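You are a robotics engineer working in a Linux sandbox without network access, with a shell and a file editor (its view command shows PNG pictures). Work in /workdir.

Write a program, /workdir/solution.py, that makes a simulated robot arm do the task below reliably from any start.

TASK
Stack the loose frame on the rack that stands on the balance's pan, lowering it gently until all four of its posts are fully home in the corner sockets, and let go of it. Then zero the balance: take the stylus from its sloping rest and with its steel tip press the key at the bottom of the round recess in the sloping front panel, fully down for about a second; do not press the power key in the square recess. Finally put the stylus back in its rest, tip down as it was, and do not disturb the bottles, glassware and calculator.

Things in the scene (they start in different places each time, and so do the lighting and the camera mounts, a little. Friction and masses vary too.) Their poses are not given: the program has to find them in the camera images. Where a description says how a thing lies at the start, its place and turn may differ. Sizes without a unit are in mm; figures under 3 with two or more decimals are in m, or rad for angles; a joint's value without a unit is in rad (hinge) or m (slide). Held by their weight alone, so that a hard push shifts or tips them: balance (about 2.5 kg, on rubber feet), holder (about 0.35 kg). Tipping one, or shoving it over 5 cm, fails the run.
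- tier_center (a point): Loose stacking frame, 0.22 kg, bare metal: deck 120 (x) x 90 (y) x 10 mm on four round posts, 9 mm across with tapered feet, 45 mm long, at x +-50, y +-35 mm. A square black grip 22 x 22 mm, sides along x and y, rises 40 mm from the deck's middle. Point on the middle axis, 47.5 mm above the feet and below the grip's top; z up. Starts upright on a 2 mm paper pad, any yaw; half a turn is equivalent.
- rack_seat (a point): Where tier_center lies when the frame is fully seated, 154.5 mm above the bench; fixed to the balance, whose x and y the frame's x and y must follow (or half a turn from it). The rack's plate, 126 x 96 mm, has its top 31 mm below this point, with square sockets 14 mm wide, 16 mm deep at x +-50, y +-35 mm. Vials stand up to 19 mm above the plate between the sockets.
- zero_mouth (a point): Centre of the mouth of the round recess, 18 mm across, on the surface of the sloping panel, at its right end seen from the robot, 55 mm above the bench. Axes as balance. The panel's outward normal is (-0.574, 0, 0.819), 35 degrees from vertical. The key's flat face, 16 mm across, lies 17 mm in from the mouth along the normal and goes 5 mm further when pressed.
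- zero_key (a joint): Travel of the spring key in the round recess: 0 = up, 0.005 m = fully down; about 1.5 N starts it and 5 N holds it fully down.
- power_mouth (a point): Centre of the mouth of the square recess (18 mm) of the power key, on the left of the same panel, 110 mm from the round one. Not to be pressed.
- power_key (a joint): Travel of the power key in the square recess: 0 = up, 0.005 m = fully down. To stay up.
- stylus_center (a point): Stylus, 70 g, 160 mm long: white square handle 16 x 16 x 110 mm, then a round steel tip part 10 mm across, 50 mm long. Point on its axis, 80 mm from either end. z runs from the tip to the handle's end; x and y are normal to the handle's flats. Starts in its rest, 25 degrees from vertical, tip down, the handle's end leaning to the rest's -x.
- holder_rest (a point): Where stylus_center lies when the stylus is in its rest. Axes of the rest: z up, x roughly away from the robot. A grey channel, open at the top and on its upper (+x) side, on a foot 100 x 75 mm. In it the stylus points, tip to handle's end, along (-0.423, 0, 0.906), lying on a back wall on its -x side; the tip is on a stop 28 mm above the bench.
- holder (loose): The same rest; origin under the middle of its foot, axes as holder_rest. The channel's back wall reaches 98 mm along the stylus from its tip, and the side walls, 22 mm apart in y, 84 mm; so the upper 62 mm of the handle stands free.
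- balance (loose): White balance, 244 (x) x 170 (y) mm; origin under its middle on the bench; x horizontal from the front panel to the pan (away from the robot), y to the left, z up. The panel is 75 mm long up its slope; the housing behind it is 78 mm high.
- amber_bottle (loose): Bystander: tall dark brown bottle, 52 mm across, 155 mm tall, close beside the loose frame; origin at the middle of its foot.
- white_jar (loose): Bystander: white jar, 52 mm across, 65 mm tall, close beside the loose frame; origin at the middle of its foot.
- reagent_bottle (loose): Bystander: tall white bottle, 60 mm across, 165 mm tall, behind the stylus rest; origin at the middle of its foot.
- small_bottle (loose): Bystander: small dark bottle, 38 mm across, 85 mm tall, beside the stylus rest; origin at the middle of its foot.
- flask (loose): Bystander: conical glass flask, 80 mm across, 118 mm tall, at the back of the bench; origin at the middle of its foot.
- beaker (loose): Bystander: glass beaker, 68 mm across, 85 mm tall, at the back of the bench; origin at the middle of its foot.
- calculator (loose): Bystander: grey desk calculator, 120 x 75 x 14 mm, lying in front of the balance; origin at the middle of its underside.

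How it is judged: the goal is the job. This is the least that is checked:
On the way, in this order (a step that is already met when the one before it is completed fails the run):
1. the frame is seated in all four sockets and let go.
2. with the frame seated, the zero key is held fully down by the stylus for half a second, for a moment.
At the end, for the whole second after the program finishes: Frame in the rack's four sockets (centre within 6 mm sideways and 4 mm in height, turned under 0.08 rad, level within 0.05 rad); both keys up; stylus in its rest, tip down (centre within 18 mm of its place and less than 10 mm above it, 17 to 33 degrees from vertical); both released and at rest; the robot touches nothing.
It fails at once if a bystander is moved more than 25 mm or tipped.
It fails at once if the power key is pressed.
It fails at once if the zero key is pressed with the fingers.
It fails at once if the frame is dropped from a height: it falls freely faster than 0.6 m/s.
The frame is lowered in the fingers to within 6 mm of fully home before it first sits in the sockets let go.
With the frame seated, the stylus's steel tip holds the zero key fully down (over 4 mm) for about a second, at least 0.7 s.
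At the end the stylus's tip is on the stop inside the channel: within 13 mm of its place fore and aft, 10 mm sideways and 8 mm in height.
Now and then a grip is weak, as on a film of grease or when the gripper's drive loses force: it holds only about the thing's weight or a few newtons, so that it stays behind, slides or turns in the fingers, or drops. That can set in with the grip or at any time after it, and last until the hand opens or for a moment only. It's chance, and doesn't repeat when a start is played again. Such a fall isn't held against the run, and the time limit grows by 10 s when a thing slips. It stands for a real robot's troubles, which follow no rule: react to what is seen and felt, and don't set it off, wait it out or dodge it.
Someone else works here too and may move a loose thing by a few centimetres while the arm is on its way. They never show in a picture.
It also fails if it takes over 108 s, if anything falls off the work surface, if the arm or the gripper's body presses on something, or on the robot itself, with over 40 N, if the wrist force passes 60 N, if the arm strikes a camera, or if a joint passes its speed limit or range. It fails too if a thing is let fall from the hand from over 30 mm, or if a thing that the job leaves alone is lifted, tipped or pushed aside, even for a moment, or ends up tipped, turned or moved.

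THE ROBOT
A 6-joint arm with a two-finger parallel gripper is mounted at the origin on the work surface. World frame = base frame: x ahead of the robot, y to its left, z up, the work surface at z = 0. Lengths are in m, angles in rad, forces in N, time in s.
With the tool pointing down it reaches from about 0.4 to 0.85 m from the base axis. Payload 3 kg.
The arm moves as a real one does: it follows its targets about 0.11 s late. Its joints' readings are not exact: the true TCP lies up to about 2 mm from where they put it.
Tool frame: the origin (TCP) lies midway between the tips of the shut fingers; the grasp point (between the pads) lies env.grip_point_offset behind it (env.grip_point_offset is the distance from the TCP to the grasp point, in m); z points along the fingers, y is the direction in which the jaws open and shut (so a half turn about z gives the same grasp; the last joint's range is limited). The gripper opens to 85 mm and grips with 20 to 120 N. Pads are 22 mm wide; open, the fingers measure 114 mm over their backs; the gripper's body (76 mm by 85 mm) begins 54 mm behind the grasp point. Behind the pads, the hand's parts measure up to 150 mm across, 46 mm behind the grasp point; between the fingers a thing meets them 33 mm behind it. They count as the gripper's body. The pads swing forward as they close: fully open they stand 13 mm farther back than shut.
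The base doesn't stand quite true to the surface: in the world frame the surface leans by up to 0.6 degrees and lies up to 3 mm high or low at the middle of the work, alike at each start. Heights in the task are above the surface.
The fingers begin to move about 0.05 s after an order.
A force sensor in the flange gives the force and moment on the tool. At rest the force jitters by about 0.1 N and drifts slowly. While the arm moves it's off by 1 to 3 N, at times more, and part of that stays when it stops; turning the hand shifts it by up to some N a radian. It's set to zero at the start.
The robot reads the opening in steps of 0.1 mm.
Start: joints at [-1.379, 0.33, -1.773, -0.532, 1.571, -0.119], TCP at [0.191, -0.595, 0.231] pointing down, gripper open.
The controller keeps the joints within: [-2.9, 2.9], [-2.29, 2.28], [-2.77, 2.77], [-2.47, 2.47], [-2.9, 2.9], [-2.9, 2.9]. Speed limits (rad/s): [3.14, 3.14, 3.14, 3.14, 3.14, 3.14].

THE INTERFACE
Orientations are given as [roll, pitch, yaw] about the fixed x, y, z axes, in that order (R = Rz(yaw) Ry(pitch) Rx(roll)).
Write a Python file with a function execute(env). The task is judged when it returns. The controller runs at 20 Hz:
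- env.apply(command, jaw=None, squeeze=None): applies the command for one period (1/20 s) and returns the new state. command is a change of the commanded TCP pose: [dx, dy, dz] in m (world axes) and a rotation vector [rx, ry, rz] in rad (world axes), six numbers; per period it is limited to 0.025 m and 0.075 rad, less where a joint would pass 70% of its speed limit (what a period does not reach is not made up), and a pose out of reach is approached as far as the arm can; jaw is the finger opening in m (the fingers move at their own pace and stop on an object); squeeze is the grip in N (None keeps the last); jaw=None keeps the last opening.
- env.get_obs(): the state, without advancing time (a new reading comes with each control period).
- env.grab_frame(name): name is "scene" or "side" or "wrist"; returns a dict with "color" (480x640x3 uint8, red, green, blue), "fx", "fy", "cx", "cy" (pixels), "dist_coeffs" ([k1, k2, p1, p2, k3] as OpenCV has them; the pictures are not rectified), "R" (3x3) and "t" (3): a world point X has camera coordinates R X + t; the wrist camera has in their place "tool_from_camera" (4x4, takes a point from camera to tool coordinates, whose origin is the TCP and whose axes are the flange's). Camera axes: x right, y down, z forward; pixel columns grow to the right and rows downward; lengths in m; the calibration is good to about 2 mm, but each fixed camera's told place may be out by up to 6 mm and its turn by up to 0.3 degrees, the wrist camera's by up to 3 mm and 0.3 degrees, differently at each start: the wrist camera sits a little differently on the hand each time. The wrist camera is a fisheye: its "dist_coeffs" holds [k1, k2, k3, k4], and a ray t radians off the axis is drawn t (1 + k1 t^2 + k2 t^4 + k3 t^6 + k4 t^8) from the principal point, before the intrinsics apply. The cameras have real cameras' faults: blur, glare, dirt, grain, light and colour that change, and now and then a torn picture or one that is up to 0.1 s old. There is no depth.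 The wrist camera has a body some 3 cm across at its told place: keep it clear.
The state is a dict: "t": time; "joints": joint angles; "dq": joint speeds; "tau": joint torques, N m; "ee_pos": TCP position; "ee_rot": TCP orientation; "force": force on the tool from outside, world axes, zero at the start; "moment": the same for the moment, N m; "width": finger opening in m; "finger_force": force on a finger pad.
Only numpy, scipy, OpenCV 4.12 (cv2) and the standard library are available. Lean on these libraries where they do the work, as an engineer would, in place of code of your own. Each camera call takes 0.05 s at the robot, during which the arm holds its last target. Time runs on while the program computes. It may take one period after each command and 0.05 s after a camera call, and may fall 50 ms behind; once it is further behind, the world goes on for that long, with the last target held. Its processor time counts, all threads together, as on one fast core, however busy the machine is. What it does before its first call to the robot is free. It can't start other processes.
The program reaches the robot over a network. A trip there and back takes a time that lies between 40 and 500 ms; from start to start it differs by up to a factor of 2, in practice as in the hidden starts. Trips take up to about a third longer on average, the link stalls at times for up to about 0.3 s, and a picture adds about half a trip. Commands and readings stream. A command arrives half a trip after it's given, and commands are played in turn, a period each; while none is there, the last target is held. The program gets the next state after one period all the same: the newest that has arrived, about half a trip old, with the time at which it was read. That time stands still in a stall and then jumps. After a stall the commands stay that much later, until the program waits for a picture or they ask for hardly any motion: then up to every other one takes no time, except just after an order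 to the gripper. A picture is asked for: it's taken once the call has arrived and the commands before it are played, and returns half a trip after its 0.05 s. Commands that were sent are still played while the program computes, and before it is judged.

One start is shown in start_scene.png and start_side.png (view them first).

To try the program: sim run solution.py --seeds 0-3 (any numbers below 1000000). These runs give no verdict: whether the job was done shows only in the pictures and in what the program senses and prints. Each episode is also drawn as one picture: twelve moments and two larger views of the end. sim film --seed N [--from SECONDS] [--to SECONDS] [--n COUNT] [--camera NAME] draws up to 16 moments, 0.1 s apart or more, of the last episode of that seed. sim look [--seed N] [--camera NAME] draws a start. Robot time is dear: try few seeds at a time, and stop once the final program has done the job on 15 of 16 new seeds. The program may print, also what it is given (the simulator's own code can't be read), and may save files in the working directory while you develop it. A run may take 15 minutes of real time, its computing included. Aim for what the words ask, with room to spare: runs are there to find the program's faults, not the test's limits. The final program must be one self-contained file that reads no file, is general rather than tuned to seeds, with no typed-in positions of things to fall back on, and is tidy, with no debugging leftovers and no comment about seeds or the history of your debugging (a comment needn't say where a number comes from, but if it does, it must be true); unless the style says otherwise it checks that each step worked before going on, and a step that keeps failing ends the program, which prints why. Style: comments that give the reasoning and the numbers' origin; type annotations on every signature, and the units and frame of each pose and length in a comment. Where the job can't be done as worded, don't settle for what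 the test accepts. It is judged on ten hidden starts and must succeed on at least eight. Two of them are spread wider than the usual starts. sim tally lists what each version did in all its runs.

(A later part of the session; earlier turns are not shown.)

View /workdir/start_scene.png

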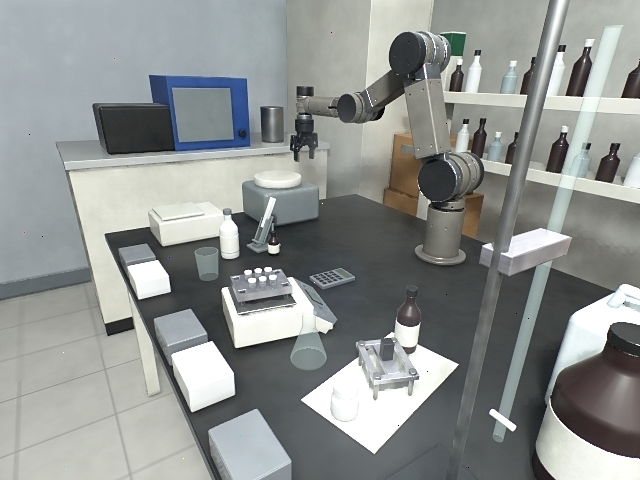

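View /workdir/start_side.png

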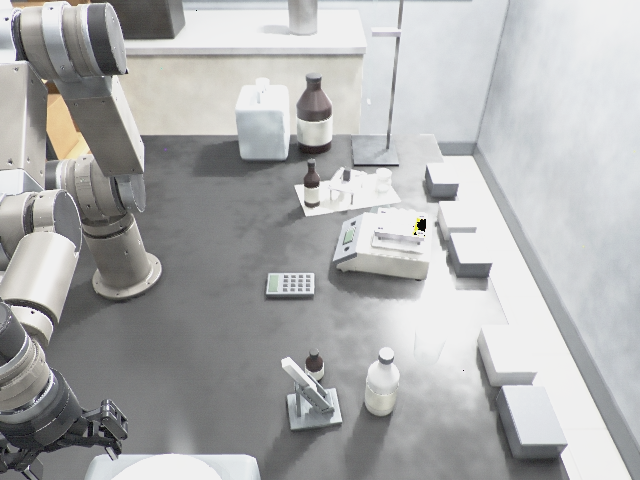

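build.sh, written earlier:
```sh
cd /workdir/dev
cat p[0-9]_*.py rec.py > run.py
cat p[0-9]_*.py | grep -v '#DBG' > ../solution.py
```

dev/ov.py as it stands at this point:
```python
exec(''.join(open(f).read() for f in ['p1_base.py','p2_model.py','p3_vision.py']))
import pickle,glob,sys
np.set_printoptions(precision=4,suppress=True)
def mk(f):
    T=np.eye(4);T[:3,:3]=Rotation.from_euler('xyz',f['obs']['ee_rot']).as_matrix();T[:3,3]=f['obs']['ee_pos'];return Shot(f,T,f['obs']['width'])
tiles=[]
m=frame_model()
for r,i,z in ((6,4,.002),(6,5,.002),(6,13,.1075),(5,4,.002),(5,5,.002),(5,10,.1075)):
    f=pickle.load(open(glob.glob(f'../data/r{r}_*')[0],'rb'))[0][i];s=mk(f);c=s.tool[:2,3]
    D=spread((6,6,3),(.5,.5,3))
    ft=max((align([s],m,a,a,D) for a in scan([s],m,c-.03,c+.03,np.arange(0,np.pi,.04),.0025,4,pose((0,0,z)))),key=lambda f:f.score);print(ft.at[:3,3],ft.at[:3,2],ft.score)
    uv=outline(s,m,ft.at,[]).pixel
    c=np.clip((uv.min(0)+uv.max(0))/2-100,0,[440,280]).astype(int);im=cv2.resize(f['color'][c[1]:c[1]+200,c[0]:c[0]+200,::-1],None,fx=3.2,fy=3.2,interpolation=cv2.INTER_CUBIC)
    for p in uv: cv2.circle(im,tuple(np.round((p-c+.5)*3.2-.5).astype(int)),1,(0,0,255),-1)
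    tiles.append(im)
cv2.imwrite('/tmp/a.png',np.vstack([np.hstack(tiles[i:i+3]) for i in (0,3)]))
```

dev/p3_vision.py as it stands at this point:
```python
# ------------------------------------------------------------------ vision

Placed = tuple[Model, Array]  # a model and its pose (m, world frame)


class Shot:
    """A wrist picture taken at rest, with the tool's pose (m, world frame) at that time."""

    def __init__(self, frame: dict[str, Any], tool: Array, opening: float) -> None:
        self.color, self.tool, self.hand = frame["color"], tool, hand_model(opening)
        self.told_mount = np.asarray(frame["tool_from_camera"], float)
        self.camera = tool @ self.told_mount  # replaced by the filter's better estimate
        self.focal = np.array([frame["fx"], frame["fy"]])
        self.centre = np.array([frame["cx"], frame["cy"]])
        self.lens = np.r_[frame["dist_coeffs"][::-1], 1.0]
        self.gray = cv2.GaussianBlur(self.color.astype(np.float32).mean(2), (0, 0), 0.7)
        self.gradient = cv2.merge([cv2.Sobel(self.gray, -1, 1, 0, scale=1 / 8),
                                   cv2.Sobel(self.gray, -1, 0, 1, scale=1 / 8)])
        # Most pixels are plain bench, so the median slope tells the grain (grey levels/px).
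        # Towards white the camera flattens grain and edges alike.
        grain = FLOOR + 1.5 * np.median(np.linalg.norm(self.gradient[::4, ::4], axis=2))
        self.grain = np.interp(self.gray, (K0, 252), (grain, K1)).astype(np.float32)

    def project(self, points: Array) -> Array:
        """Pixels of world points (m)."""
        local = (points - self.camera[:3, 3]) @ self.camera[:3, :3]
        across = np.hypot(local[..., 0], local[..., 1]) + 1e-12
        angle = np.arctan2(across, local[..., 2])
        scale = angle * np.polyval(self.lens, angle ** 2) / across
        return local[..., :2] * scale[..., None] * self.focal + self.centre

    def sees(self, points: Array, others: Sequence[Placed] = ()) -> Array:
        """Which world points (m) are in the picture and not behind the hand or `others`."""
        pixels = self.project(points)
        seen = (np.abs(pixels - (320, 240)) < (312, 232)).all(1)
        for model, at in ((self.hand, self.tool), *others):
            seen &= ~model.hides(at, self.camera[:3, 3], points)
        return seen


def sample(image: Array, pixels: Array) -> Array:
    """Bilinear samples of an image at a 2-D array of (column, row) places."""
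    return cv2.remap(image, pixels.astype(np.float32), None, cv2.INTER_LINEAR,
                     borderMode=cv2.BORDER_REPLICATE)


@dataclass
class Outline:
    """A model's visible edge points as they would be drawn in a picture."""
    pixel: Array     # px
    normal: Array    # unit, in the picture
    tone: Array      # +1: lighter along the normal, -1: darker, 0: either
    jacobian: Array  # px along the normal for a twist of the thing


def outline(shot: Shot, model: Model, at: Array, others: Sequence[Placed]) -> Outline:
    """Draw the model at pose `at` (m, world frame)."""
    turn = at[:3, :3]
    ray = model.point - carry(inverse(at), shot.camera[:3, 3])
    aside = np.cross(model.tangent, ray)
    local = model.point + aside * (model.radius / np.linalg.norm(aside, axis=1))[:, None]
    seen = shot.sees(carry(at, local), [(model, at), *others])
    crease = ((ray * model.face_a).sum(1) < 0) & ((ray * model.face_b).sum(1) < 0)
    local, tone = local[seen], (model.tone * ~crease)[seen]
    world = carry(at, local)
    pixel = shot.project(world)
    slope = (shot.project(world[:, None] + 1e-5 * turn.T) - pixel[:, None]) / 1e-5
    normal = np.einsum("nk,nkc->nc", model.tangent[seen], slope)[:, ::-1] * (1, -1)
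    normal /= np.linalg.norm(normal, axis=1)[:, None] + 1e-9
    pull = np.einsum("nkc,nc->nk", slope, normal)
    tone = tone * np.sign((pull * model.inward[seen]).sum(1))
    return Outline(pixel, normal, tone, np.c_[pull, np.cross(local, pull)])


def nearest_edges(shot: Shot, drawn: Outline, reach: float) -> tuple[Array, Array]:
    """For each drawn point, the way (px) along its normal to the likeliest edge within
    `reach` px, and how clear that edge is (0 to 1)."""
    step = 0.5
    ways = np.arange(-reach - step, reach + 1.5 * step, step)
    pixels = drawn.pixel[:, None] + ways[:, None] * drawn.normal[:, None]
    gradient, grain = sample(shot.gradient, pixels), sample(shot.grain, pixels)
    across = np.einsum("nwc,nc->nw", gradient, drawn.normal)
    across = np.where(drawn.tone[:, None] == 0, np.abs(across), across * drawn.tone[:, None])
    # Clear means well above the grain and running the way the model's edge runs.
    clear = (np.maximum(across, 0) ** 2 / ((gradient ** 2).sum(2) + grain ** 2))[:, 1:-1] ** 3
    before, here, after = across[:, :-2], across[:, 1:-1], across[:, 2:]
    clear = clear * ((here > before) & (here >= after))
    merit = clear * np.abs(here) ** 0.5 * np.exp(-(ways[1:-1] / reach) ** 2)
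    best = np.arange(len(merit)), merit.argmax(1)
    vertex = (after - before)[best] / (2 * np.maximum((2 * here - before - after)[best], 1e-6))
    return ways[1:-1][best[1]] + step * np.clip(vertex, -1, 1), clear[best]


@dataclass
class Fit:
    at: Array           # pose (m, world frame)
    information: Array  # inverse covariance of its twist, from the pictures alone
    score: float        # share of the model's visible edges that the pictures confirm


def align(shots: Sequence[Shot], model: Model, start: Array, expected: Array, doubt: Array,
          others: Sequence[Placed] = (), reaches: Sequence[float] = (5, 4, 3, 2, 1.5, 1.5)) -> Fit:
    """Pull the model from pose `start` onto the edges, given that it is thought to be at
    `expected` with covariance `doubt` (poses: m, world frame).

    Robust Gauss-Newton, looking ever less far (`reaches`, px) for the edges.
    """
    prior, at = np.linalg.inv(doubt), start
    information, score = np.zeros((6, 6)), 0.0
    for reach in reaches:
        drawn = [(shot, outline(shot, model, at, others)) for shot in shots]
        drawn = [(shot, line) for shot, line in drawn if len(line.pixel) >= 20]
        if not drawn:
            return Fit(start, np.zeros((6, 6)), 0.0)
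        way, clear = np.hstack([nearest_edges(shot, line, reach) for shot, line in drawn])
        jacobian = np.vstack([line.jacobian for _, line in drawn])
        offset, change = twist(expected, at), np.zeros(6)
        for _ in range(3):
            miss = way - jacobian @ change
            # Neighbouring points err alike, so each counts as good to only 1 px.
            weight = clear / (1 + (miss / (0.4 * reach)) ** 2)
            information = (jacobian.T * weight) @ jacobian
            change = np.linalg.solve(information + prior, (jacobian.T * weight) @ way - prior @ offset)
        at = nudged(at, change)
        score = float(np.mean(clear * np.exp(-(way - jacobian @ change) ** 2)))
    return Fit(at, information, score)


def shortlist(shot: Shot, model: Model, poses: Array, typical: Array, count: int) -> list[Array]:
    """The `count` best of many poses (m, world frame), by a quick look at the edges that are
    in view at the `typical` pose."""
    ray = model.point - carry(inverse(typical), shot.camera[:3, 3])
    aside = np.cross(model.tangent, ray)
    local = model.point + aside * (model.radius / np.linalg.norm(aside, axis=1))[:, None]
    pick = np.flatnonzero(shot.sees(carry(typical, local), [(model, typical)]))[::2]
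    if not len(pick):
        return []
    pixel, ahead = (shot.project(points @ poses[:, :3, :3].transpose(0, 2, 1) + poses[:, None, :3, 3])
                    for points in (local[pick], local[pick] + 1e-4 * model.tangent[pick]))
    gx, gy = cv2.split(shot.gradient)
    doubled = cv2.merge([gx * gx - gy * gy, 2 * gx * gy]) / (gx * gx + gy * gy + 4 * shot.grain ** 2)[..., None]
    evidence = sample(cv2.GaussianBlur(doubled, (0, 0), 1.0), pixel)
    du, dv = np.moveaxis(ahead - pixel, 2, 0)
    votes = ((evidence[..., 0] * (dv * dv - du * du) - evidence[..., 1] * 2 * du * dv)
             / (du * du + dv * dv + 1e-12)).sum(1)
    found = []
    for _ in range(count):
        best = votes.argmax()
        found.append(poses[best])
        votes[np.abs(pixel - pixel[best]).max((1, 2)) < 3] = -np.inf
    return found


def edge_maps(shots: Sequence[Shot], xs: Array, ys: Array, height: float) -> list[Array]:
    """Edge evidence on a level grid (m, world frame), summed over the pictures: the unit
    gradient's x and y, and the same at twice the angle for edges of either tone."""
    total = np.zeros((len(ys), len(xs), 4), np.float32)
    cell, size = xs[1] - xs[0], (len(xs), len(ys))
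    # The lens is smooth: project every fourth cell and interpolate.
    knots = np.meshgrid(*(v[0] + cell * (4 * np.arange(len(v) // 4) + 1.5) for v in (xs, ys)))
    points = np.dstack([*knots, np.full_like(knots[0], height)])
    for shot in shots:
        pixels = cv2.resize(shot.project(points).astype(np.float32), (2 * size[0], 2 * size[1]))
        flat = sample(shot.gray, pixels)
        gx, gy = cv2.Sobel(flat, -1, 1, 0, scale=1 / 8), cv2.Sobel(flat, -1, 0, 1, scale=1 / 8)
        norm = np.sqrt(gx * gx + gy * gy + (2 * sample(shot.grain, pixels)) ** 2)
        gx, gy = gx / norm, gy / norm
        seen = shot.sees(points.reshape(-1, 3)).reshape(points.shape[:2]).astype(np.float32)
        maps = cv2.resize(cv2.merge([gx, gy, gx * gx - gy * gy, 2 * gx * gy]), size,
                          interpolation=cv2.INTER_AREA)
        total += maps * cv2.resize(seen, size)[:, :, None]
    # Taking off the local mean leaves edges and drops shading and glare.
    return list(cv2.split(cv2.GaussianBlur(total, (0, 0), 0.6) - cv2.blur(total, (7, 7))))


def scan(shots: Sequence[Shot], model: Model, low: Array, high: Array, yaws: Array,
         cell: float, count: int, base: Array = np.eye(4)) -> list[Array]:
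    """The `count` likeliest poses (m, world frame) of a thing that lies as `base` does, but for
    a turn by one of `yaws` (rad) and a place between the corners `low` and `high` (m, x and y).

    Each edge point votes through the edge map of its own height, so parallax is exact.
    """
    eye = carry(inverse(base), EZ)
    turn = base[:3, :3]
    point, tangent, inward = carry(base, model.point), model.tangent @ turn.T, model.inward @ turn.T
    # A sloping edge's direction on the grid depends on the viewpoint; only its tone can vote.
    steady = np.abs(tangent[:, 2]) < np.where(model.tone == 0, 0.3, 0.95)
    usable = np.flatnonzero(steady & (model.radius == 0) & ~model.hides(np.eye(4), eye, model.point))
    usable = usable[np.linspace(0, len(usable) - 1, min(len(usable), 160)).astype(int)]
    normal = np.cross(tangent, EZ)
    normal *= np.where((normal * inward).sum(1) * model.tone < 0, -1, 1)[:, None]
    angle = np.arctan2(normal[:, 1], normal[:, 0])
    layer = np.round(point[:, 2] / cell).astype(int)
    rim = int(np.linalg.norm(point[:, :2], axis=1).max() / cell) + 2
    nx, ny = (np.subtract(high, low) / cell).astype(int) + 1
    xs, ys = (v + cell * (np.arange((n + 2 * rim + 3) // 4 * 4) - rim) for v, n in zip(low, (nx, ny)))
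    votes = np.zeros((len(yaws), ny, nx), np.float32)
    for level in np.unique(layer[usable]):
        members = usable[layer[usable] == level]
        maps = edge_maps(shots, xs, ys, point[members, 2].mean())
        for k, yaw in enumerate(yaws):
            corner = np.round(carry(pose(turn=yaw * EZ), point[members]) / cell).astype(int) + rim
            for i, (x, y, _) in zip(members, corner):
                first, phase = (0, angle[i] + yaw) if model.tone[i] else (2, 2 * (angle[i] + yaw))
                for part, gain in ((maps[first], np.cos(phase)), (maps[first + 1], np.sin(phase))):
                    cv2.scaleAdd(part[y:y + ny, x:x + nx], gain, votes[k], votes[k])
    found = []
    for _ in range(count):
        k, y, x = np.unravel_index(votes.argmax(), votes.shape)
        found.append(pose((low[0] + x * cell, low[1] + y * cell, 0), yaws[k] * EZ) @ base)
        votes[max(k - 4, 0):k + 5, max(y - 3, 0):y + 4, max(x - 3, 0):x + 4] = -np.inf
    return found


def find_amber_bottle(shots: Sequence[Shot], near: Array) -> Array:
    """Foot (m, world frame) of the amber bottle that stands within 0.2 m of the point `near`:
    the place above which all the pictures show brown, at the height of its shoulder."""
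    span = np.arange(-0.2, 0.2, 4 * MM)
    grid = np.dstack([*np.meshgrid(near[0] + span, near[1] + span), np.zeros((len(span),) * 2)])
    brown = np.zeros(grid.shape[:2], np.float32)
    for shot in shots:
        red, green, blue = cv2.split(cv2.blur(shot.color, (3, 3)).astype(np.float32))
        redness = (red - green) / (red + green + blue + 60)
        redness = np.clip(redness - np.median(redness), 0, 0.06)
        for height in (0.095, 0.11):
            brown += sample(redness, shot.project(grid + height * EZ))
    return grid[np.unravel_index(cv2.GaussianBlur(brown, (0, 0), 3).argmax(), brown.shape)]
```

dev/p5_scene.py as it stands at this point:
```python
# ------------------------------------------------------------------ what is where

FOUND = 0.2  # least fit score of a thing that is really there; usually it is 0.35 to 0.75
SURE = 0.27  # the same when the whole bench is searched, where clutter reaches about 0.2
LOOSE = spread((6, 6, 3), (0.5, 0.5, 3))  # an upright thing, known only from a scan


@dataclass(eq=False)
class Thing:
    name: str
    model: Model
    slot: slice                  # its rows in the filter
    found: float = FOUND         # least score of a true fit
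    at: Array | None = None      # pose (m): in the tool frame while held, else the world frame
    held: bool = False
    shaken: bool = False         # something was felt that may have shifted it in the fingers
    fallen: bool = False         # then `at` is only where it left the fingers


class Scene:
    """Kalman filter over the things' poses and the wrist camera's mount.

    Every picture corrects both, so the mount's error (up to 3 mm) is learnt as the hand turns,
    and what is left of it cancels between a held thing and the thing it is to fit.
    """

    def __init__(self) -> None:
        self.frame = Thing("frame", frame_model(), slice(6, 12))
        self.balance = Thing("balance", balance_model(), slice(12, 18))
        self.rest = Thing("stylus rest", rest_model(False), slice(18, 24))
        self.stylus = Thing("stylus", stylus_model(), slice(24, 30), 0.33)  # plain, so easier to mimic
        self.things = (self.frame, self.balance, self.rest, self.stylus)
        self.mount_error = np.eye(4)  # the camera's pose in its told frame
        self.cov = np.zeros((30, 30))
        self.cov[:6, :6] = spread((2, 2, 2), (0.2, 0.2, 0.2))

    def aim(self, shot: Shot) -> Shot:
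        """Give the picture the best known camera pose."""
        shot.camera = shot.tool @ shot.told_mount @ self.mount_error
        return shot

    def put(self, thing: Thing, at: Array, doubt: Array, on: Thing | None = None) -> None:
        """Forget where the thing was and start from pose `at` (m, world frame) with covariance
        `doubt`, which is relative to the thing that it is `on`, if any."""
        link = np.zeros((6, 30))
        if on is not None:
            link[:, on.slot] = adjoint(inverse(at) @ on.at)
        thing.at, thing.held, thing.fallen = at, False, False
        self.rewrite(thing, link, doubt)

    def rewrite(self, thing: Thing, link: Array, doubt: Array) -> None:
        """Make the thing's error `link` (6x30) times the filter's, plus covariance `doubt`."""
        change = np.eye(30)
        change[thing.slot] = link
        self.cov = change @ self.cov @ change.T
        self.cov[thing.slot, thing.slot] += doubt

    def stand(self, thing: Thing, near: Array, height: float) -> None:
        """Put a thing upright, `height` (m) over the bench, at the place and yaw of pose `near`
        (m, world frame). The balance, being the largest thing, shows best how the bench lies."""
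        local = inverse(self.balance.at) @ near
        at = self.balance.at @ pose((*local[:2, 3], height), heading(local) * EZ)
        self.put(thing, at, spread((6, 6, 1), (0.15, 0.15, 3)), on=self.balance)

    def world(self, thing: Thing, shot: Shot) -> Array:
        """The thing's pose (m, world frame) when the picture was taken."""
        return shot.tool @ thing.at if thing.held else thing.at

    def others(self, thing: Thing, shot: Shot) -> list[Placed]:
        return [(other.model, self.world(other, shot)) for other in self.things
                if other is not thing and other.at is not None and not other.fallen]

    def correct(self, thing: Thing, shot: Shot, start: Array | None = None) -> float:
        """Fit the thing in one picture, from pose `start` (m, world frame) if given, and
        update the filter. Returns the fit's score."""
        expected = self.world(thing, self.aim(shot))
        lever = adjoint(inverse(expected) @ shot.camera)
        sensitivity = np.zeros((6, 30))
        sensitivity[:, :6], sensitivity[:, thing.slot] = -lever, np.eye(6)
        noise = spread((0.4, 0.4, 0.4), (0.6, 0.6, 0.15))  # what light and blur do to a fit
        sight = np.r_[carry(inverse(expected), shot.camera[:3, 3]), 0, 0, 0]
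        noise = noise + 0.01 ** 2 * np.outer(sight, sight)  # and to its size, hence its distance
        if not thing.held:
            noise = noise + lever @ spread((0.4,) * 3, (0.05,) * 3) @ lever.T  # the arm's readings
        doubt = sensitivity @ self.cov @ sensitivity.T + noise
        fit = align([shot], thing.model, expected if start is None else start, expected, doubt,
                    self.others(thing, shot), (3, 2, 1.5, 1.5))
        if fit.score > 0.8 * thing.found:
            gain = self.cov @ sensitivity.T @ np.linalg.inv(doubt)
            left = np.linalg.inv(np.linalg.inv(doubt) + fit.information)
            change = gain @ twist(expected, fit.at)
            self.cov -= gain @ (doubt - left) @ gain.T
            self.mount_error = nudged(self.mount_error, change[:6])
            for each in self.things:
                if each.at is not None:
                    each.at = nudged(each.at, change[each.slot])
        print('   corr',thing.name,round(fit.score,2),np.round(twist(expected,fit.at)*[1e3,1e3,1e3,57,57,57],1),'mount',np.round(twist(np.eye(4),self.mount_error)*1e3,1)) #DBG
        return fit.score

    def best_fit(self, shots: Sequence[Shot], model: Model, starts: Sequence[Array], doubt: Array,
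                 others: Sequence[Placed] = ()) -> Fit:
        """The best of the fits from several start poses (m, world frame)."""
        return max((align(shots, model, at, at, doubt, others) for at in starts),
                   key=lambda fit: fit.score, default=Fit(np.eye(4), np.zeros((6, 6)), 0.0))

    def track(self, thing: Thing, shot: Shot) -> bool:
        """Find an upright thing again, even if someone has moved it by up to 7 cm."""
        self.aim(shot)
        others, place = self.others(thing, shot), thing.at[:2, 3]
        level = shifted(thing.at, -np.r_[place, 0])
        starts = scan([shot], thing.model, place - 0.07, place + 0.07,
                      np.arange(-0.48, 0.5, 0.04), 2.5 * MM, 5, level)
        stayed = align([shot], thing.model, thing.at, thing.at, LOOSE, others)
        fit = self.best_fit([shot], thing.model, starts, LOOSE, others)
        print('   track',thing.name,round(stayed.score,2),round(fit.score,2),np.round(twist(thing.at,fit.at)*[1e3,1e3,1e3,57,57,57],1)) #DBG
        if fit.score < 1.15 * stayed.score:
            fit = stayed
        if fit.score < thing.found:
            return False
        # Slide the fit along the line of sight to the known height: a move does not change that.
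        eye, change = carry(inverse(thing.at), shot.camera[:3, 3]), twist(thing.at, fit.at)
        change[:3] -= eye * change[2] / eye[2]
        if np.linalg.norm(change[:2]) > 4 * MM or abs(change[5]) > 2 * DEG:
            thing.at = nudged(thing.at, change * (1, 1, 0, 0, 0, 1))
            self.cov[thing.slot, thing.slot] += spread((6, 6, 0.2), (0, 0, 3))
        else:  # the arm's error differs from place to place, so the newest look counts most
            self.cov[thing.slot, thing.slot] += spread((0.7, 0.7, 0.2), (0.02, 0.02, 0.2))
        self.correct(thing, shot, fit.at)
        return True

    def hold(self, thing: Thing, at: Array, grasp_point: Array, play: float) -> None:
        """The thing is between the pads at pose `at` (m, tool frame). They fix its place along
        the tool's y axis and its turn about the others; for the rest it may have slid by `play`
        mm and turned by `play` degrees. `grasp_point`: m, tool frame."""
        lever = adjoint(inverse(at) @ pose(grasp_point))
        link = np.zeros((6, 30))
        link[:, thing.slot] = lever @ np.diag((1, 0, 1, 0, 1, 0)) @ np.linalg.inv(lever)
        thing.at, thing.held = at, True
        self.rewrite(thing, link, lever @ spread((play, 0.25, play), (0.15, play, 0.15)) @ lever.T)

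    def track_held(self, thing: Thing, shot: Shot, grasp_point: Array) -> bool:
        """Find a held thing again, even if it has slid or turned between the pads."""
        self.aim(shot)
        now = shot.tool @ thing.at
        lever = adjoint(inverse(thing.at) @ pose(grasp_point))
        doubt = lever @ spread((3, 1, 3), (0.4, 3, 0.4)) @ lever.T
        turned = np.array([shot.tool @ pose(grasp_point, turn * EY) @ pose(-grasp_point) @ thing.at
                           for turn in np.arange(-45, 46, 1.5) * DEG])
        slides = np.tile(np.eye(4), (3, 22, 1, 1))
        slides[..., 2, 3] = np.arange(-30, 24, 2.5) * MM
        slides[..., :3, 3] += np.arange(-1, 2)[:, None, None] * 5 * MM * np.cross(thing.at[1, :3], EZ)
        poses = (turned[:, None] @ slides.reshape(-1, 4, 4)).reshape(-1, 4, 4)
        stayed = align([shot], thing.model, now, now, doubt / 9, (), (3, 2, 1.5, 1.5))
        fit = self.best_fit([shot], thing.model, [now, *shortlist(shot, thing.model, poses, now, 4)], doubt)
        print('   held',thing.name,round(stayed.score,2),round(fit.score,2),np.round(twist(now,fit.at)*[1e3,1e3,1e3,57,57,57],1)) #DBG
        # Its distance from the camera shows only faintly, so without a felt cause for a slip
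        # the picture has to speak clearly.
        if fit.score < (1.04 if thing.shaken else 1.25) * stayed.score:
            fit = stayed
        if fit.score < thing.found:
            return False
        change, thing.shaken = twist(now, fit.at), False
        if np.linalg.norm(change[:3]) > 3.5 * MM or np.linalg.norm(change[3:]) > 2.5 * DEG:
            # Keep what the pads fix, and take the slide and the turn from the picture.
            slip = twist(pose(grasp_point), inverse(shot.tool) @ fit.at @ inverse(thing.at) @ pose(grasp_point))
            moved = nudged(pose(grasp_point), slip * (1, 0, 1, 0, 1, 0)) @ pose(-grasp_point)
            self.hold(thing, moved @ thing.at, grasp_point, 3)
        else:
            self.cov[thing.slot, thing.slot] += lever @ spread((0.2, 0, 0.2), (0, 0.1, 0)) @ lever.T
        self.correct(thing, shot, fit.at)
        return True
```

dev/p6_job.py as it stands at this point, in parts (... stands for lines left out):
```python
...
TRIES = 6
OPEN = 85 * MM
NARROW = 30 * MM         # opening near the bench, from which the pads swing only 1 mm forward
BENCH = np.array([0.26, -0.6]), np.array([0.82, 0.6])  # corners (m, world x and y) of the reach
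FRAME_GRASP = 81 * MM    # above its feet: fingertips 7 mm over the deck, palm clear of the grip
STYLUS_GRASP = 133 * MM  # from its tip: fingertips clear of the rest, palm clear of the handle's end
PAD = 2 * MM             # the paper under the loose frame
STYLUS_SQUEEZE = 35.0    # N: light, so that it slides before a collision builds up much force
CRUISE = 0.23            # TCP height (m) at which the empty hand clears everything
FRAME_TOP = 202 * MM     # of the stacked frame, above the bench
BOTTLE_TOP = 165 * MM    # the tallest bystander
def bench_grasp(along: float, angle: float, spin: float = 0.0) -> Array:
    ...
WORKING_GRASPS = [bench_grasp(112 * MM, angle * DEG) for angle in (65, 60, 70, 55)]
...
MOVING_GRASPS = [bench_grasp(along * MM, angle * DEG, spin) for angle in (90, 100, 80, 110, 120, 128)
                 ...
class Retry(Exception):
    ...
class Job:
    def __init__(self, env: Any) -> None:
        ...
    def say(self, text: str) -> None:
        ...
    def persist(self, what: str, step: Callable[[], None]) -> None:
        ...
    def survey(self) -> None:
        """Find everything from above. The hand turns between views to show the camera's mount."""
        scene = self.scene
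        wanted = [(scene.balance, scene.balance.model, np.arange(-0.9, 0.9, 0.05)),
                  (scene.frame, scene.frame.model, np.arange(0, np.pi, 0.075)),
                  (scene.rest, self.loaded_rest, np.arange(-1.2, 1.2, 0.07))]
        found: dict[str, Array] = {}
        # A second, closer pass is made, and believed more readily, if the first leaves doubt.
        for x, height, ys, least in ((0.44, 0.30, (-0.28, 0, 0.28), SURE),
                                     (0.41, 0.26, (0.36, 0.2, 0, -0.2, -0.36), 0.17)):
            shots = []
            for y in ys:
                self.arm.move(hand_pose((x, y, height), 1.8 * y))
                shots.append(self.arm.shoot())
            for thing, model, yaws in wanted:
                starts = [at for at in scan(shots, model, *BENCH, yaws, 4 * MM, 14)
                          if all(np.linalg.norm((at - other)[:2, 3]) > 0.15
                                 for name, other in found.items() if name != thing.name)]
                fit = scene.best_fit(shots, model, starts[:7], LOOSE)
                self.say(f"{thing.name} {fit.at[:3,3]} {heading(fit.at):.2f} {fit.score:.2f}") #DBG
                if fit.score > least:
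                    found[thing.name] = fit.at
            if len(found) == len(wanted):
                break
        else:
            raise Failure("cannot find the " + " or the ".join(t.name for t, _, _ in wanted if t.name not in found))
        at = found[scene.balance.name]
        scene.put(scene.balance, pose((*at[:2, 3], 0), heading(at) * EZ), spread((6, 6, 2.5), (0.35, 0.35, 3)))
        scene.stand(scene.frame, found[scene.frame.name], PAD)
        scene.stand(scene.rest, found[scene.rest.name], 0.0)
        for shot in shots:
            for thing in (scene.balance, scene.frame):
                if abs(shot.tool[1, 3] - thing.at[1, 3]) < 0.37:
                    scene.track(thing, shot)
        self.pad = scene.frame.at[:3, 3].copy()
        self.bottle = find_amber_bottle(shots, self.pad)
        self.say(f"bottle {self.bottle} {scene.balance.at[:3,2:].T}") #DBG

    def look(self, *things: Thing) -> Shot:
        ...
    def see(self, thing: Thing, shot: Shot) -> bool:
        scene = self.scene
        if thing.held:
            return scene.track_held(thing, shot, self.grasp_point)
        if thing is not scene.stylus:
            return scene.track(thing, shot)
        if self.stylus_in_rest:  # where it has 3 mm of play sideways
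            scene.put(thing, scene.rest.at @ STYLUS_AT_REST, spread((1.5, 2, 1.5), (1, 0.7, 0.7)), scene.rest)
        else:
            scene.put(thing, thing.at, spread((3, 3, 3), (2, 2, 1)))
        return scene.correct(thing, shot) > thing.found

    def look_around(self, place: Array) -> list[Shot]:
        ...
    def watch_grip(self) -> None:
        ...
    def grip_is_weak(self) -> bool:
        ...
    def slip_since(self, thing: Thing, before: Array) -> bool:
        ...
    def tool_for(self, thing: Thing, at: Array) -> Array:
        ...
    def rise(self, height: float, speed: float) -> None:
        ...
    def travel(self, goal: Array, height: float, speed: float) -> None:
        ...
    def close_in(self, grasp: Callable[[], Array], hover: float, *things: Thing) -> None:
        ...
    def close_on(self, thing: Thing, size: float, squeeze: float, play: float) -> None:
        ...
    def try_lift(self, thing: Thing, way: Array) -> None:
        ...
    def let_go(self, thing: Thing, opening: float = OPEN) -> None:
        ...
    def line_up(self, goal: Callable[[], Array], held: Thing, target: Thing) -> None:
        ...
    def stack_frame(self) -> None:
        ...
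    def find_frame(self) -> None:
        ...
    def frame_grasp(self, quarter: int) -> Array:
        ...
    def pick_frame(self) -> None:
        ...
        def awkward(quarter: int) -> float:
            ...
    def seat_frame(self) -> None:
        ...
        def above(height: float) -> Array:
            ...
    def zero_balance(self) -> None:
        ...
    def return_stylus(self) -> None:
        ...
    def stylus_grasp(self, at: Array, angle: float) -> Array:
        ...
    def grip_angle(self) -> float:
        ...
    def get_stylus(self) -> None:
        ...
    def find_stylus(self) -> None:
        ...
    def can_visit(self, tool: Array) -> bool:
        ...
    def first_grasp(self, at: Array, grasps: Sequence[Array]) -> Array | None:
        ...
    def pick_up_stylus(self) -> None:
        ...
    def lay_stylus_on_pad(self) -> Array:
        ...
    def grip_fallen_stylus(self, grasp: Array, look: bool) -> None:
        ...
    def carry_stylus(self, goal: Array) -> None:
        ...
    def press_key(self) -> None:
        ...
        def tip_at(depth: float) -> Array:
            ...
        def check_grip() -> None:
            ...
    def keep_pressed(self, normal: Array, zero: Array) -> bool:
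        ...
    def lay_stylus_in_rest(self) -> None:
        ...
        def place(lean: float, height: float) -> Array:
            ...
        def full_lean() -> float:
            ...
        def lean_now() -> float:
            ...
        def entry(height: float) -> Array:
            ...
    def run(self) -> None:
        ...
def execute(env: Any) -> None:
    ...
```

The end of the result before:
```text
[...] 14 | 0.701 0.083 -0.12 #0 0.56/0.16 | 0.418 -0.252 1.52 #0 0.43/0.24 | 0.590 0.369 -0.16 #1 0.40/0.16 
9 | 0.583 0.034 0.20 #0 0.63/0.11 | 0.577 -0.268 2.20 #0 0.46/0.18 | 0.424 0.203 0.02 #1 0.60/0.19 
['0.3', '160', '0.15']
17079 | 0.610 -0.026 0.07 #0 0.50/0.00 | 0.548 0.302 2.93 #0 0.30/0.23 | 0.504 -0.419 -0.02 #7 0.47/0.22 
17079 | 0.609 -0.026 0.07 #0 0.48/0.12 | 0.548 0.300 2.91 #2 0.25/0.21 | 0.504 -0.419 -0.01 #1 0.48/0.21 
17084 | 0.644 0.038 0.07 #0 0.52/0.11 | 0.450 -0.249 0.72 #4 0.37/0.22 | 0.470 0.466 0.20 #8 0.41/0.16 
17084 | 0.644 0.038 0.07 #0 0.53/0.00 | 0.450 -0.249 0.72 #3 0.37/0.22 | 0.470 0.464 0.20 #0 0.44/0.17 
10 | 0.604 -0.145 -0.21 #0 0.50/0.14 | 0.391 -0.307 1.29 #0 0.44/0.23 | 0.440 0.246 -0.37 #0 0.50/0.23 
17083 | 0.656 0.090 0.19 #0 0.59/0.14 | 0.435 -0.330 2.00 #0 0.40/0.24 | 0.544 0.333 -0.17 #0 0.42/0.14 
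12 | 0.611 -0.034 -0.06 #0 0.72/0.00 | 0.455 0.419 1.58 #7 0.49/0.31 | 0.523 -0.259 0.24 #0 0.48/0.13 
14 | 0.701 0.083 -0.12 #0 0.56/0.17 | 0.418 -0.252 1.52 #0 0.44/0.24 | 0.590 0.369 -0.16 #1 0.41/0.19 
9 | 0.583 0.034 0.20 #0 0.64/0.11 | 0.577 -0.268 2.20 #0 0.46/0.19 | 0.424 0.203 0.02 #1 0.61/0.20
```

```bash
cd /workdir/dev; python3 - <<'E'
s=open('p3_vision.py').read()
s=s.replace("FLOOR +","0.5 +").replace("(K0, 252), (grain, K1)","(200, 252), (grain, 0.3)")
open('p3_vision.py','w').write(s)
s=open('p5_scene.py').read()
s=s.replace('''        if fit.score < (1.04 if thing.shaken else 1.25) * stayed.score:
            fit = stayed
        if fit.score < thing.found:
            return False
''','''        if fit.score < max((1.04 if thing.shaken else 1.25) * stayed.score, thing.found):
            fit = stayed
        if fit.score < (FOUND if thing.shaken else FOUND / 2):
            return False
''')
s=s.replace('''        return max((align(shots, model, at, at, doubt, others) for at in starts),
''','''        if len(starts) > 6:  # a rough fit is enough to weed out most
            rough = (align(shots, model, at, at, doubt, others, (5, 3, 1.5)) for at in starts)
            starts = [fit.at for fit in sorted(rough, key=lambda fit: -fit.score)[:4]]
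        return max((align(shots, model, at, at, doubt, others) for at in starts),
''')
open('p5_scene.py','w').write(s)
s=open('p6_job.py').read()
a=s.index("                starts = [at for at in scan(");b=s.index("                self.say(f\"{thing.name} {fit")
s=s[:a]+'''                starts = scan(shots, model, *BENCH, yaws, 4 * MM, 4 if thing is scene.balance else 40)
                if thing is not scene.balance and scene.balance.name in found:
                    # The balance is full of edges that would pass for the other things'.
                    middle = found[scene.balance.name] @ pose(-40 * MM * EX)
                    starts = [at for at in starts if (np.abs(twist(middle, at)[:2]) > (0.14, 0.11)).any()]
                fit = scene.best_fit(shots, model, starts[:20], LOOSE)
'''+s[b:]
s=s.replace("-0.36), 0.17)","-0.36), FOUND)")
s=s.replace("        return scene.correct(thing, shot) > thing.found","        return scene.correct(thing, shot) > 0.8 * thing.found")
open('p6_job.py','w').write(s)
E
sh build.sh; cd ..;  sim run dev/run.py --seeds 120,143,138 > /tmp/o.txt; grep -v '   corr [bf]\|corr stylus rest\|^     \[' /tmp/o.txt | cut -c1-110
```

```text
seed 120: ran (68.43 s, 5.65 s of it while the program computed)
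  peaks (forces smoothed over 0.04 s; joint_speed as a share of its limit): {'wrist_N': 10.27, 'joint_speed': 
  printed:
      5.3 s  balance [ 0.6097 -0.0264  0.0002] 0.07 0.48
      5.3 s  frame [0.548  0.3016 0.0011] 2.93 0.29
      5.3 s  stylus rest [ 0.5045 -0.4189 -0.0045] -0.02 0.46
       track balance 0.4 0.4 [ 0.6 -1.4 -0.   0.4 -0.1 -0.3]
       track balance 0.6 0.6 [-1.2  1.5  0.8  0.2 -0.9  0.4]
       track frame 0.31 0.3 [ 1.2 -0.7 -2.7  0.2 -0.   0.1]
       track balance 0.58 0.58 [ 0.8 -0.1  2.5 -0.  -0.1 -0.1]
       track frame 0.26 0.26 [-1.7  0.3 -2.  -0.2 -0.   0.1]
      5.3 s  bottle [0.6606 0.242  0.    ] [[-0.0048 -0.0023  1.    ]
       track frame 0.33 0.34 [-0.3  1.   1.5  0.1 -0.3  0.2]
       track frame 0.33 0.33 [ 0.1 -0.7  0.   0.  -0.3 -0. ]
     12.6 s  grip 0.021252 54.122031927108765
       held frame 0.1 0.33 [ -4.5  -1.5 -14.6  -0.    3.8  -0. ]
     14.4 s  stack the frame: the grip on the frame is weak
       track frame 0.3 0.27 [-6.3 42.1 -1.5  0.2 -0.  -0.8]
     16.3 s  grip 0.02139 51.73534870147705
       held frame 0.25 0.3 [-2.4  0.1 -4.9  0.   2.5 -0.1]
       held frame 0.31 0.44 [ 3.1 -1.3  6.  -0.4 -4.  -0.1]
       track balance 0.47 0.47 [ 0.6  0.3  1.3  0.2 -0.2  0. ]
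       held frame 0.44 0.46 [ 2.5 -0.3  0.8 -0.2 -1.9  0.1]
       track balance 0.4 0.29 [ -0.2 -26.   -1.3  -0.    0.7  -0.1]
       stop [-0.7199  0.0346  3.8286] [0.0002 0.0001 0.0044]
     29.7 s  felt [-0.7199  0.0346  3.8286] [-0.0003 -0.0002 -0.0006 -0.0008  0.0021 -0.0002]
       held frame 0.45 0.47 [ 2.8 -0.2  1.2 -0.2 -2.1  0.2]
       track balance 0.51 0.41 [ 0.9 -0.1  1.1 -0.   0.6  0.3]
     30.2 s  miss [-0.0006 -0.     -0.0007 -0.0004  0.0067 -0.0009]
       track balance 0.51 0.51 [ 0.6 -0.2  2.1  0.2  0.2  0. ]
       track frame 0.36 0.36 [-2.4  0.1  3.5 -0.1 -0.3  0.2]
     32.4 s  miss [-0.0017 -0.0002  0.0001 -0.0009  0.0015  0.0021]
     32.4 s  frame seated
       track stylus rest 0.77 0.76 [ 0.2  0.6 -4.8  0.3  0.1  0.2]
       corr stylus 0.69 [-1.  -0.1  0.2  0.3  2.2 -1. ] mount [ 1.9  0.5 -0.4  0.2 -1.3 -0.2]
       track stylus rest 0.64 0.64 [ 0.6  0.7 -2.   0.1  0.1  0.2]
       corr stylus 0.72 [ 0.7 -0.1  0.5  0.3  0.5  0.5] mount [ 1.9  0.6 -0.3  0.7 -1.5 -0.3]
     38.1 s  grip 0.015456 39.734920263290405
       held stylus 0.71 0.74 [ 3.1 -0.9  1.2 -0.4 -2.1 -0.1]
       corr stylus 0.74 [ 3.  -0.8  1.2 -0.3 -2.  -0. ] mount [ 1.8  0.7 -0.3  0.7 -1.5 -0.8]
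       held stylus 0.63 0.64 [ 0.8 -0.3  1.2 -0.1  0.1 -0. ]
       corr stylus 0.64 [ 0.7 -0.3  1.2 -0.1  0.4 -0. ] mount [ 1.7  0.7 -0.3  0.7 -1.5 -0.9]
       track balance 0.64 0.64 [-1.1 -0.8  0.8 -0.1 -0.7 -0.3]
       held stylus 0.64 0.66 [ 0.5 -0.3  0.1 -0.2 -0.5  0. ]
       corr stylus 0.65 [ 0.3 -0.3  0.2 -0.2 -0.1  0. ] mount [ 1.7  0.6 -0.4  0.5 -1.5 -1. ]
       track balance 0.65 0.65 [-0.9 -0.4  0.9 -0.1 -0.4 -0. ]
       stop [-5.0504  0.8243  7.215 ] [-0.003  -0.0006  0.0047]
     53.4 s  push [ 8.8  9.3 10.4 11.3 11.1 11.4 11.2 11.2 11.3 11.3 11.5 11.2 11.1 11.5 11.3]
       held stylus 0.61 0.67 [ 3.6 -0.7  4.  -0.   1.  -0. ]
       corr stylus 0.6 [-0.  -0.1  0.1 -0.2  0.  -0. ] mount [ 1.7  0.6 -0.5  0.3 -1.5 -1.1]
       track balance 0.67 0.67 [-0.8 -0.5  1.3  0.  -0.5 -0. ]
     54.9 s  zero key held down, the tip 21 mm in
       held stylus 0.61 0.67 [ 3.2 -0.7  3.1 -0.2 -0.   0.1]
       corr stylus 0.62 [ 0.1 -0.3  0.1 -0.2 -0.4  0.1] mount [ 1.7  0.5 -0.5  0.1 -1.6 -1.2]
       track stylus rest 0.75 0.75 [-1.2  0.  -3.   0.2  0.1  0. ]
       held stylus 0.69 0.76 [ 3.4 -0.7  4.  -0.   0.9 -0.1]
       corr stylus 0.7 [-0.2 -0.1  0.1 -0.2 -0.2 -0. ] mount [ 1.7  0.6 -0.5  0.4 -1.7 -1.2]
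       track stylus rest 0.71 0.7 [-0.2 -0.3 -0.9  0.3  0.1  0.2]
     64.1 s  felt [0.2712 0.9548 2.9898] [ 0.0006 -0.0004  0.0011 -0.0006 -0.0012 -0.0002]
       held stylus 0.76 0.77 [-2.7  0.3  0.2  0.1  2.3  0. ]
       corr stylus 0.71 [-0.9  0.1  0.  -0.2  0.3  0. ] mount [ 1.7  0.6 -0.5  0.4 -1.7 -1.2]
       track stylus rest 0.7 0.7 [-0.  -0.4 -0.5  0.  -0.  -0.2]
     64.6 s  miss [-0.0004  0.0003  0.0003] 24.840499715877264
       track stylus rest 0.76 0.76 [-0.  -0.2 -0.7  0.   0.1 -0.1]
       corr stylus 0.63 [ 1.5 -0.1  2.8  0.2  1.9 -0.1] mount [ 1.7  0.7 -0.5  0.5 -1.7 -1.2]
     66.9 s  miss [ 0.      0.0001  0.0008  0.0024  0.0186 -0.0019]
     66.9 s  stylus back in its rest
    saved /workdir/data/r23886_.pkl
seed 143: ran (67.03 s, 5.29 s of it while the program computed)
  peaks (forces smoothed over 0.04 s; joint_speed as a share of its limit): {'wrist_N': 11.28, 'joint_speed': 
  printed:
      5.3 s  balance [ 0.6439  0.0384 -0.0008] 0.07 0.49
      5.3 s  frame [ 0.45   -0.2485  0.0007] 0.72 0.33
      5.3 s  stylus rest [ 0.47    0.4657 -0.0025] 0.20 0.39
       track balance 0.58 0.58 [-0.2  1.3 -1.   0.7 -0.3 -0.1]
       track frame 0.39 0.39 [-0.9 -0.9 -1.2  0.2 -0.1  0.2]
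       track balance 0.66 0.66 [ 0.9 -0.8 -1.4  0.1 -0.3  0.2]
       track frame 0.4 0.4 [-0.7 -0.5 -0.8 -0.  -0.2  0.1]
       track balance 0.58 0.58 [ 3.3 -0.2  1.  -0.4 -0.1  0.3]
      5.3 s  bottle [ 0.3264 -0.2797  0.    ] [[-0.0045 -0.0069  1.    ]
       track frame 0.48 0.48 [-1.3  0.5 -3.5  0.2  0.2 -0.1]
       track frame 0.42 0.42 [-0.8 -0.8 -2.9  0.1  0.2 -0. ]
     13.4 s  grip 0.021252 53.29518914222717
       held frame 0.45 0.45 [-0.   0.5 -1.2  0.  -0.1  0.1]
       held frame 0.43 0.44 [-0.2  0.7 -0.1  0.1  0.3 -0.1]
       track balance 0.49 0.49 [ 0.8 -0.2 -0.1 -0.2 -0.1  0.2]
       held frame 0.42 0.44 [ 0.7  0.1  0.8  0.1 -0.5 -0.3]
       track balance 0.38 0.38 [ 0.1  0.1  1.   0.   0.4 -0.1]
       stop [-0.3498 -0.3104  3.4019] [0.0002 0.     0.0047]
     26.4 s  felt [-0.3498 -0.3104  3.4019] [ 0.0003  0.0001 -0.0003  0.0002 -0.0021  0.0006]
       held frame 0.4 0.41 [ 0.4  0.5  0.5 -0.  -0.1  0. ]
       track balance 0.44 0.37 [ 0.3 -0.2  0.4 -0.   0.3  0. ]
     27.0 s  miss [ 0.0003  0.0002 -0.0004 -0.0001 -0.0029 -0.0006]
       track balance 0.4 0.4 [ 0.6 -0.2  1.2 -0.1  0.3 -0. ]
       track frame 0.4 0.4 [-0.   0.  -0.3 -0.1  0.2 -0.1]
     29.1 s  miss [-0.      0.0002 -0.0005 -0.0009 -0.0009 -0.0017]
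     29.1 s  frame seated
       track stylus rest 0.61 0.6 [-0.8 -0.7 -3.5 -0.1  0.1 -0.3]
       corr stylus 0.54 [-0.6  0.2 -0.5 -0.   0.6 -0.4] mount [-0.1 -0.5 -0.8  3.4 -1.5  1.7]
       track stylus rest 0.5 0.5 [ 0.4 -0.2 -0.8 -0.1  0.1 -0. ]
       corr stylus 0.57 [ 1.4 -0.1  1.  -0.3 -0.6 -0.1] mount [-0.1 -0.5 -0.7  3.5 -1.5  1.8]
     34.7 s  grip 0.015456 40.17474353313446
       held stylus 0.52 0.55 [ 3.   0.1  0.6 -0.3 -2.7 -0. ]
       corr stylus 0.56 [ 0.   0.  -0.  -0.4 -0.1 -0. ] mount [-0.1 -0.5 -0.7  3.5 -1.5  1.6]
       held stylus 0.47 0.52 [ 1.9 -0.2  2.6 -0.1  1.5  0. ]
       corr stylus 0.49 [-0.3  0.   0.1 -0.4  0.3  0. ] mount [-0.1 -0.5 -0.7  3.5 -1.7  1.5]
       track balance 0.63 0.63 [-1.9 -0.1 -1.   0.  -0.3 -0.2]
       held stylus 0.51 0.52 [ 3.5 -0.4  3.4 -0.1  1.1  0.1]
       corr stylus 0.52 [ 0.2 -0.1  0.  -0.4  0.   0. ] mount [ 0.  -0.5 -1.3  3.4 -1.9  1.5]
       track balance 0.63 0.63 [-0.4  0.4  0.3  0.  -0.1 -0.1]
       stop [-4.5024  0.8814  5.9337] [-0.0026 -0.0004  0.0042]
     50.4 s  push [ 7.4  8.8 10.  10.8 11.5 11.6 11.4 12.  11.5 12.  11.9 11.6 12.1 12.2]
       held stylus 0.48 0.49 [-1.9  0.2  0.4  0.   2.4  0.1]
       corr stylus 0.49 [ 0.2 -0.   0.2 -0.2  0.2  0. ] mount [ 0.1 -0.5 -1.3  3.4 -2.1  1.6]
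       track balance 0.66 0.66 [-0.2 -0.6  1.   0.  -0.4 -0. ]
     51.9 s  zero key held down, the tip 22 mm in
       held stylus 0.29 0.33 [-3.4  0.3  0.3  0.   3.5  0. ]
       corr stylus 0.32 [ 0.1 -0.1 -0.  -0.4 -0.1  0. ] mount [ 0.1 -0.5 -1.3  3.2 -2.2  1.4]
       track stylus rest 0.58 0.58 [-3.9 -1.  -2.5 -0.1  0.2 -0. ]
       held stylus 0.51 0.52 [-0.6  0.2 -0.  -0.1  0.4  0. ]
       corr stylus 0.52 [-0.3  0.1 -0.1 -0.3  0.1  0. ] mount [ 0.1 -0.2 -1.4  4.3 -2.3  1.4]
       track stylus rest 0.5 0.5 [-1.4 -0.2 -0.4  0.   0.1  0.1]
     62.7 s  felt [-1.5394 -1.1994  3.4516] [ 0.0005 -0.0001  0.0012 -0.0003 -0.0015  0.0008]
       held stylus 0.52 0.52 [ 7.3 -0.7  3.  -0.5 -3.   0. ]
       corr stylus 0.52 [-0.7  0.  -0.2 -0.3  0.4  0. ] mount [ 0.2 -0.2 -1.5  4.2 -2.3  1.3]
       track stylus rest 0.54 0.54 [ 0.3  0.1  0.3 -0.1 -0.  -0.1]
     63.2 s  miss [-0.0004 -0.0002  0.0002] 24.815509475405015
       track stylus rest 0.59 0.59 [-0.   0.3 -0.3  0.   0.1  0.1]
       corr stylus 0.58 [ 1.7  0.4  1.7  0.3  0.8 -0.6] mount [ 0.2 -0.2 -1.5  4.2 -2.3  1.4]
     65.5 s  miss [ 0.0004  0.0005  0.0003  0.0038  0.0074 -0.0086]
     65.5 s  stylus back in its rest
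    saved /workdir/data/r23887_.pkl
seed 138: ran (65.15 s, 5.28 s of it while the program computed)
  peaks (forces smoothed over 0.04 s; joint_speed as a share of its limit): {'wrist_N': 12.09, 'joint_speed': 
  printed:
      5.3 s  balance [0.6561 0.0896 0.0007] 0.19 0.58
      5.3 s  frame [ 0.4342 -0.3294 -0.0016] 2.00 0.39
      5.3 s  stylus rest [0.5436 0.3331 0.0017] -0.18 0.42
       track balance 0.63 0.63 [ 4.2  1.7  0.3  0.6 -0.5 -0.1]
       track frame 0.41 0.41 [-1.6 -0.8 -2.9  0.3 -0.3 -0.2]
       track balance 0.76 0.76 [-3.9 -2.5  1.   0.  -0.3 -0. ]
       track frame 0.4 0.4 [-0.4  1.7 -1.7  0.1 -0.1  0.5]
       track balance 0.71 0.71 [-0.6 -0.7  1.8 -0.3 -0.1  0.2]
      5.3 s  bottle [ 0.5473 -0.3719  0.    ] [[-0.0022 -0.0082  1.    ]
       track frame 0.47 0.47 [-2.6 -0.7  1.3 -0.2  0.7 -0.2]
       track frame 0.5 0.5 [-1.5 -0.5  1.5  0.1  0.6 -0.1]
     13.8 s  grip 0.021252 53.9997124671936
       held frame 0.45 0.45 [-1.5 -0.1  1.6 -0.   0.9  0.1]
       held frame 0.49 0.49 [-0.4 -0.6  0.4 -0.1  0.5 -0.2]
       track balance 0.6 0.6 [ 0.5  0.2  1.4 -0.3 -0.1  0.2]
       held frame 0.45 0.45 [-0.  -0.2  0.1 -0.1  0.2 -0.2]
       track balance 0.56 0.56 [ 0.8 -0.3  0.5 -0.4 -0.5  0.2]
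       stop [-0.8769 -0.0476  4.6982] [ 0.0001 -0.0001  0.0074]
     26.3 s  felt [-0.8769 -0.0476  4.6982] [-0.0003  0.0001  0.0024  0.0007  0.002   0.0005]
       held frame 0.45 0.47 [ 0.7 -0.9 -1.1  0.  -0.4  0.1]
       track balance 0.45 0.45 [ 0.5  0.6  1.8  0.1 -0.2  0. ]
     26.8 s  miss [-0.0004  0.0007  0.0017 -0.0001  0.0013  0.0001]
       track balance 0.4 0.4 [ 0.6 -0.2  3.6  0.   0.5 -0. ]
       track frame 0.45 0.45 [ 1.5  0.  -3.4  0.3 -0.5 -0.1]
     29.0 s  miss [ 0.0006  0.001   0.0004  0.0021 -0.0032 -0.0002]
     29.0 s  frame seated
       track stylus rest 0.59 0.59 [ 3.2 -0.3 -0.8  0.2 -0.   0.1]
       corr stylus 0.59 [-0.5  0.1  0.6  0.2  1.  -0.2] mount [ 2.9  0.3 -0.7  1.2  2.3  0.5]
       track stylus rest 0.55 0.55 [ 0.8  0.1  1.   0.1 -0.1 -0. ]
       corr stylus 0.43 [-0.2  0.   0.1 -0.1 -0.2 -0. ] mount [ 2.9  0.3 -0.7  1.2  2.3  0.4]
     34.1 s  grip 0.015456 39.56639885902405
       held stylus 0.44 0.49 [ 4.5 -0.   1.9 -0.4 -2.3 -0. ]
       corr stylus 0.51 [ 0.5 -0.2 -0.1 -0.6 -0.6 -0. ] mount [ 2.9  0.3 -0.6  1.2  2.2  0. ]
       held stylus 0.5 0.55 [ 5.8 -0.5  3.8 -0.3 -0.6  0.1]
       corr stylus 0.53 [-0.2  0.3  0.  -0.5  0.2  0. ] mount [ 3.   0.3 -0.6  1.1  1.9  0.1]
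       track balance 0.73 0.73 [-1.   0.2  0.1  0.3 -0.1 -0.2]
       held stylus 0.47 0.51 [-3.6  0.7  0.2  0.1  3.2  0.1]
       corr stylus 0.51 [-0.4  0.2 -0.1 -0.5  0.   0. ] mount [ 3.1  0.3 -0.9  1.   1.7  0.3]
       track balance 0.67 0.67 [-0.   0.1  1.2  0.2  0.  -0. ]
       stop [-5.8004 -2.1205  6.822 ] [-0.003  -0.0007  0.0052]
     48.9 s  push [ 9.1  9.9 10.9 11.4 12.1 12.2 12.5 12.3 12.7 12.5 12.3 12.3 12.5 12.3]
       held stylus 0.55 0.6 [ 2.2 -0.2  2.5 -0.1  1.   0.1]
       corr stylus 0.59 [-0.1  0.1 -0.  -0.4  0.   0. ] mount [ 3.2  0.3 -0.8  0.9  1.5  0.3]
       track balance 0.7 0.7 [-0.3 -0.6  1.2  0.2 -0.1 -0.1]
     50.4 s  zero key held down, the tip 21 mm in
       held stylus 0.26 0.31 [ 4.6 -0.6  3.8 -0.1  0.6  0. ]
       corr stylus 0.28 [ 0.1 -0.1 -0.  -0.4  0.1  0. ] mount [ 3.2  0.3 -0.8  0.8  1.5  0.2]
       track stylus rest 0.48 0.48 [-2.7 -1.9 -0.8  0.1 -0.1 -0.3]
       held stylus 0.45 0.48 [-2.9  0.3  0.2  0.1  3.2  0. ]
       corr stylus 0.47 [ 0.  -0.1 -0.1 -0.4  0.2  0. ] mount [ 3.3  0.6 -0.9  1.4  1.1 -0.1]
       track stylus rest 0.62 0.62 [-1.2 -0.5  0.   0.  -0.  -0.1]
     60.8 s  felt [-2.1554  0.0791  7.7674] [ 0.0015 -0.0002  0.002  -0.     -0.0021 -0.0002]
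       held stylus 0.47 0.52 [-2.6  0.4  0.1  0.1  2.6 -0. ]
       corr stylus 0.48 [-0.2  0.  -0.2 -0.3  0.1  0. ] mount [ 3.3  0.6 -0.9  1.3  1.1 -0.1]
       track stylus rest 0.56 0.56 [-0.1  0.   0.1 -0.  -0.  -0. ]
     61.3 s  miss [ 0.     -0.0001  0.0014] 24.971084101204944
       track stylus rest 0.58 0.58 [ 1.   0.4  0.7  0.2 -0.2  0.1]
       corr stylus 0.59 [ 1.2  0.8  1.2  0.2  0.2 -0.1] mount [ 3.3  0.5 -1.   1.   1.1 -0.1]
     63.7 s  miss [ 0.0003  0.0008  0.0002  0.0022  0.0016 -0.0019]
     63.7 s  stylus back in its rest
    saved /workdir/data/r23889_.pkl
seed 120 drawn, picture: /workdir/pics/film_33_120.png
seed 138 drawn, picture: /workdir/pics/film_33_138.png
seed 143 drawn, picture: /workdir/pics/film_33_143.png
3 run
```

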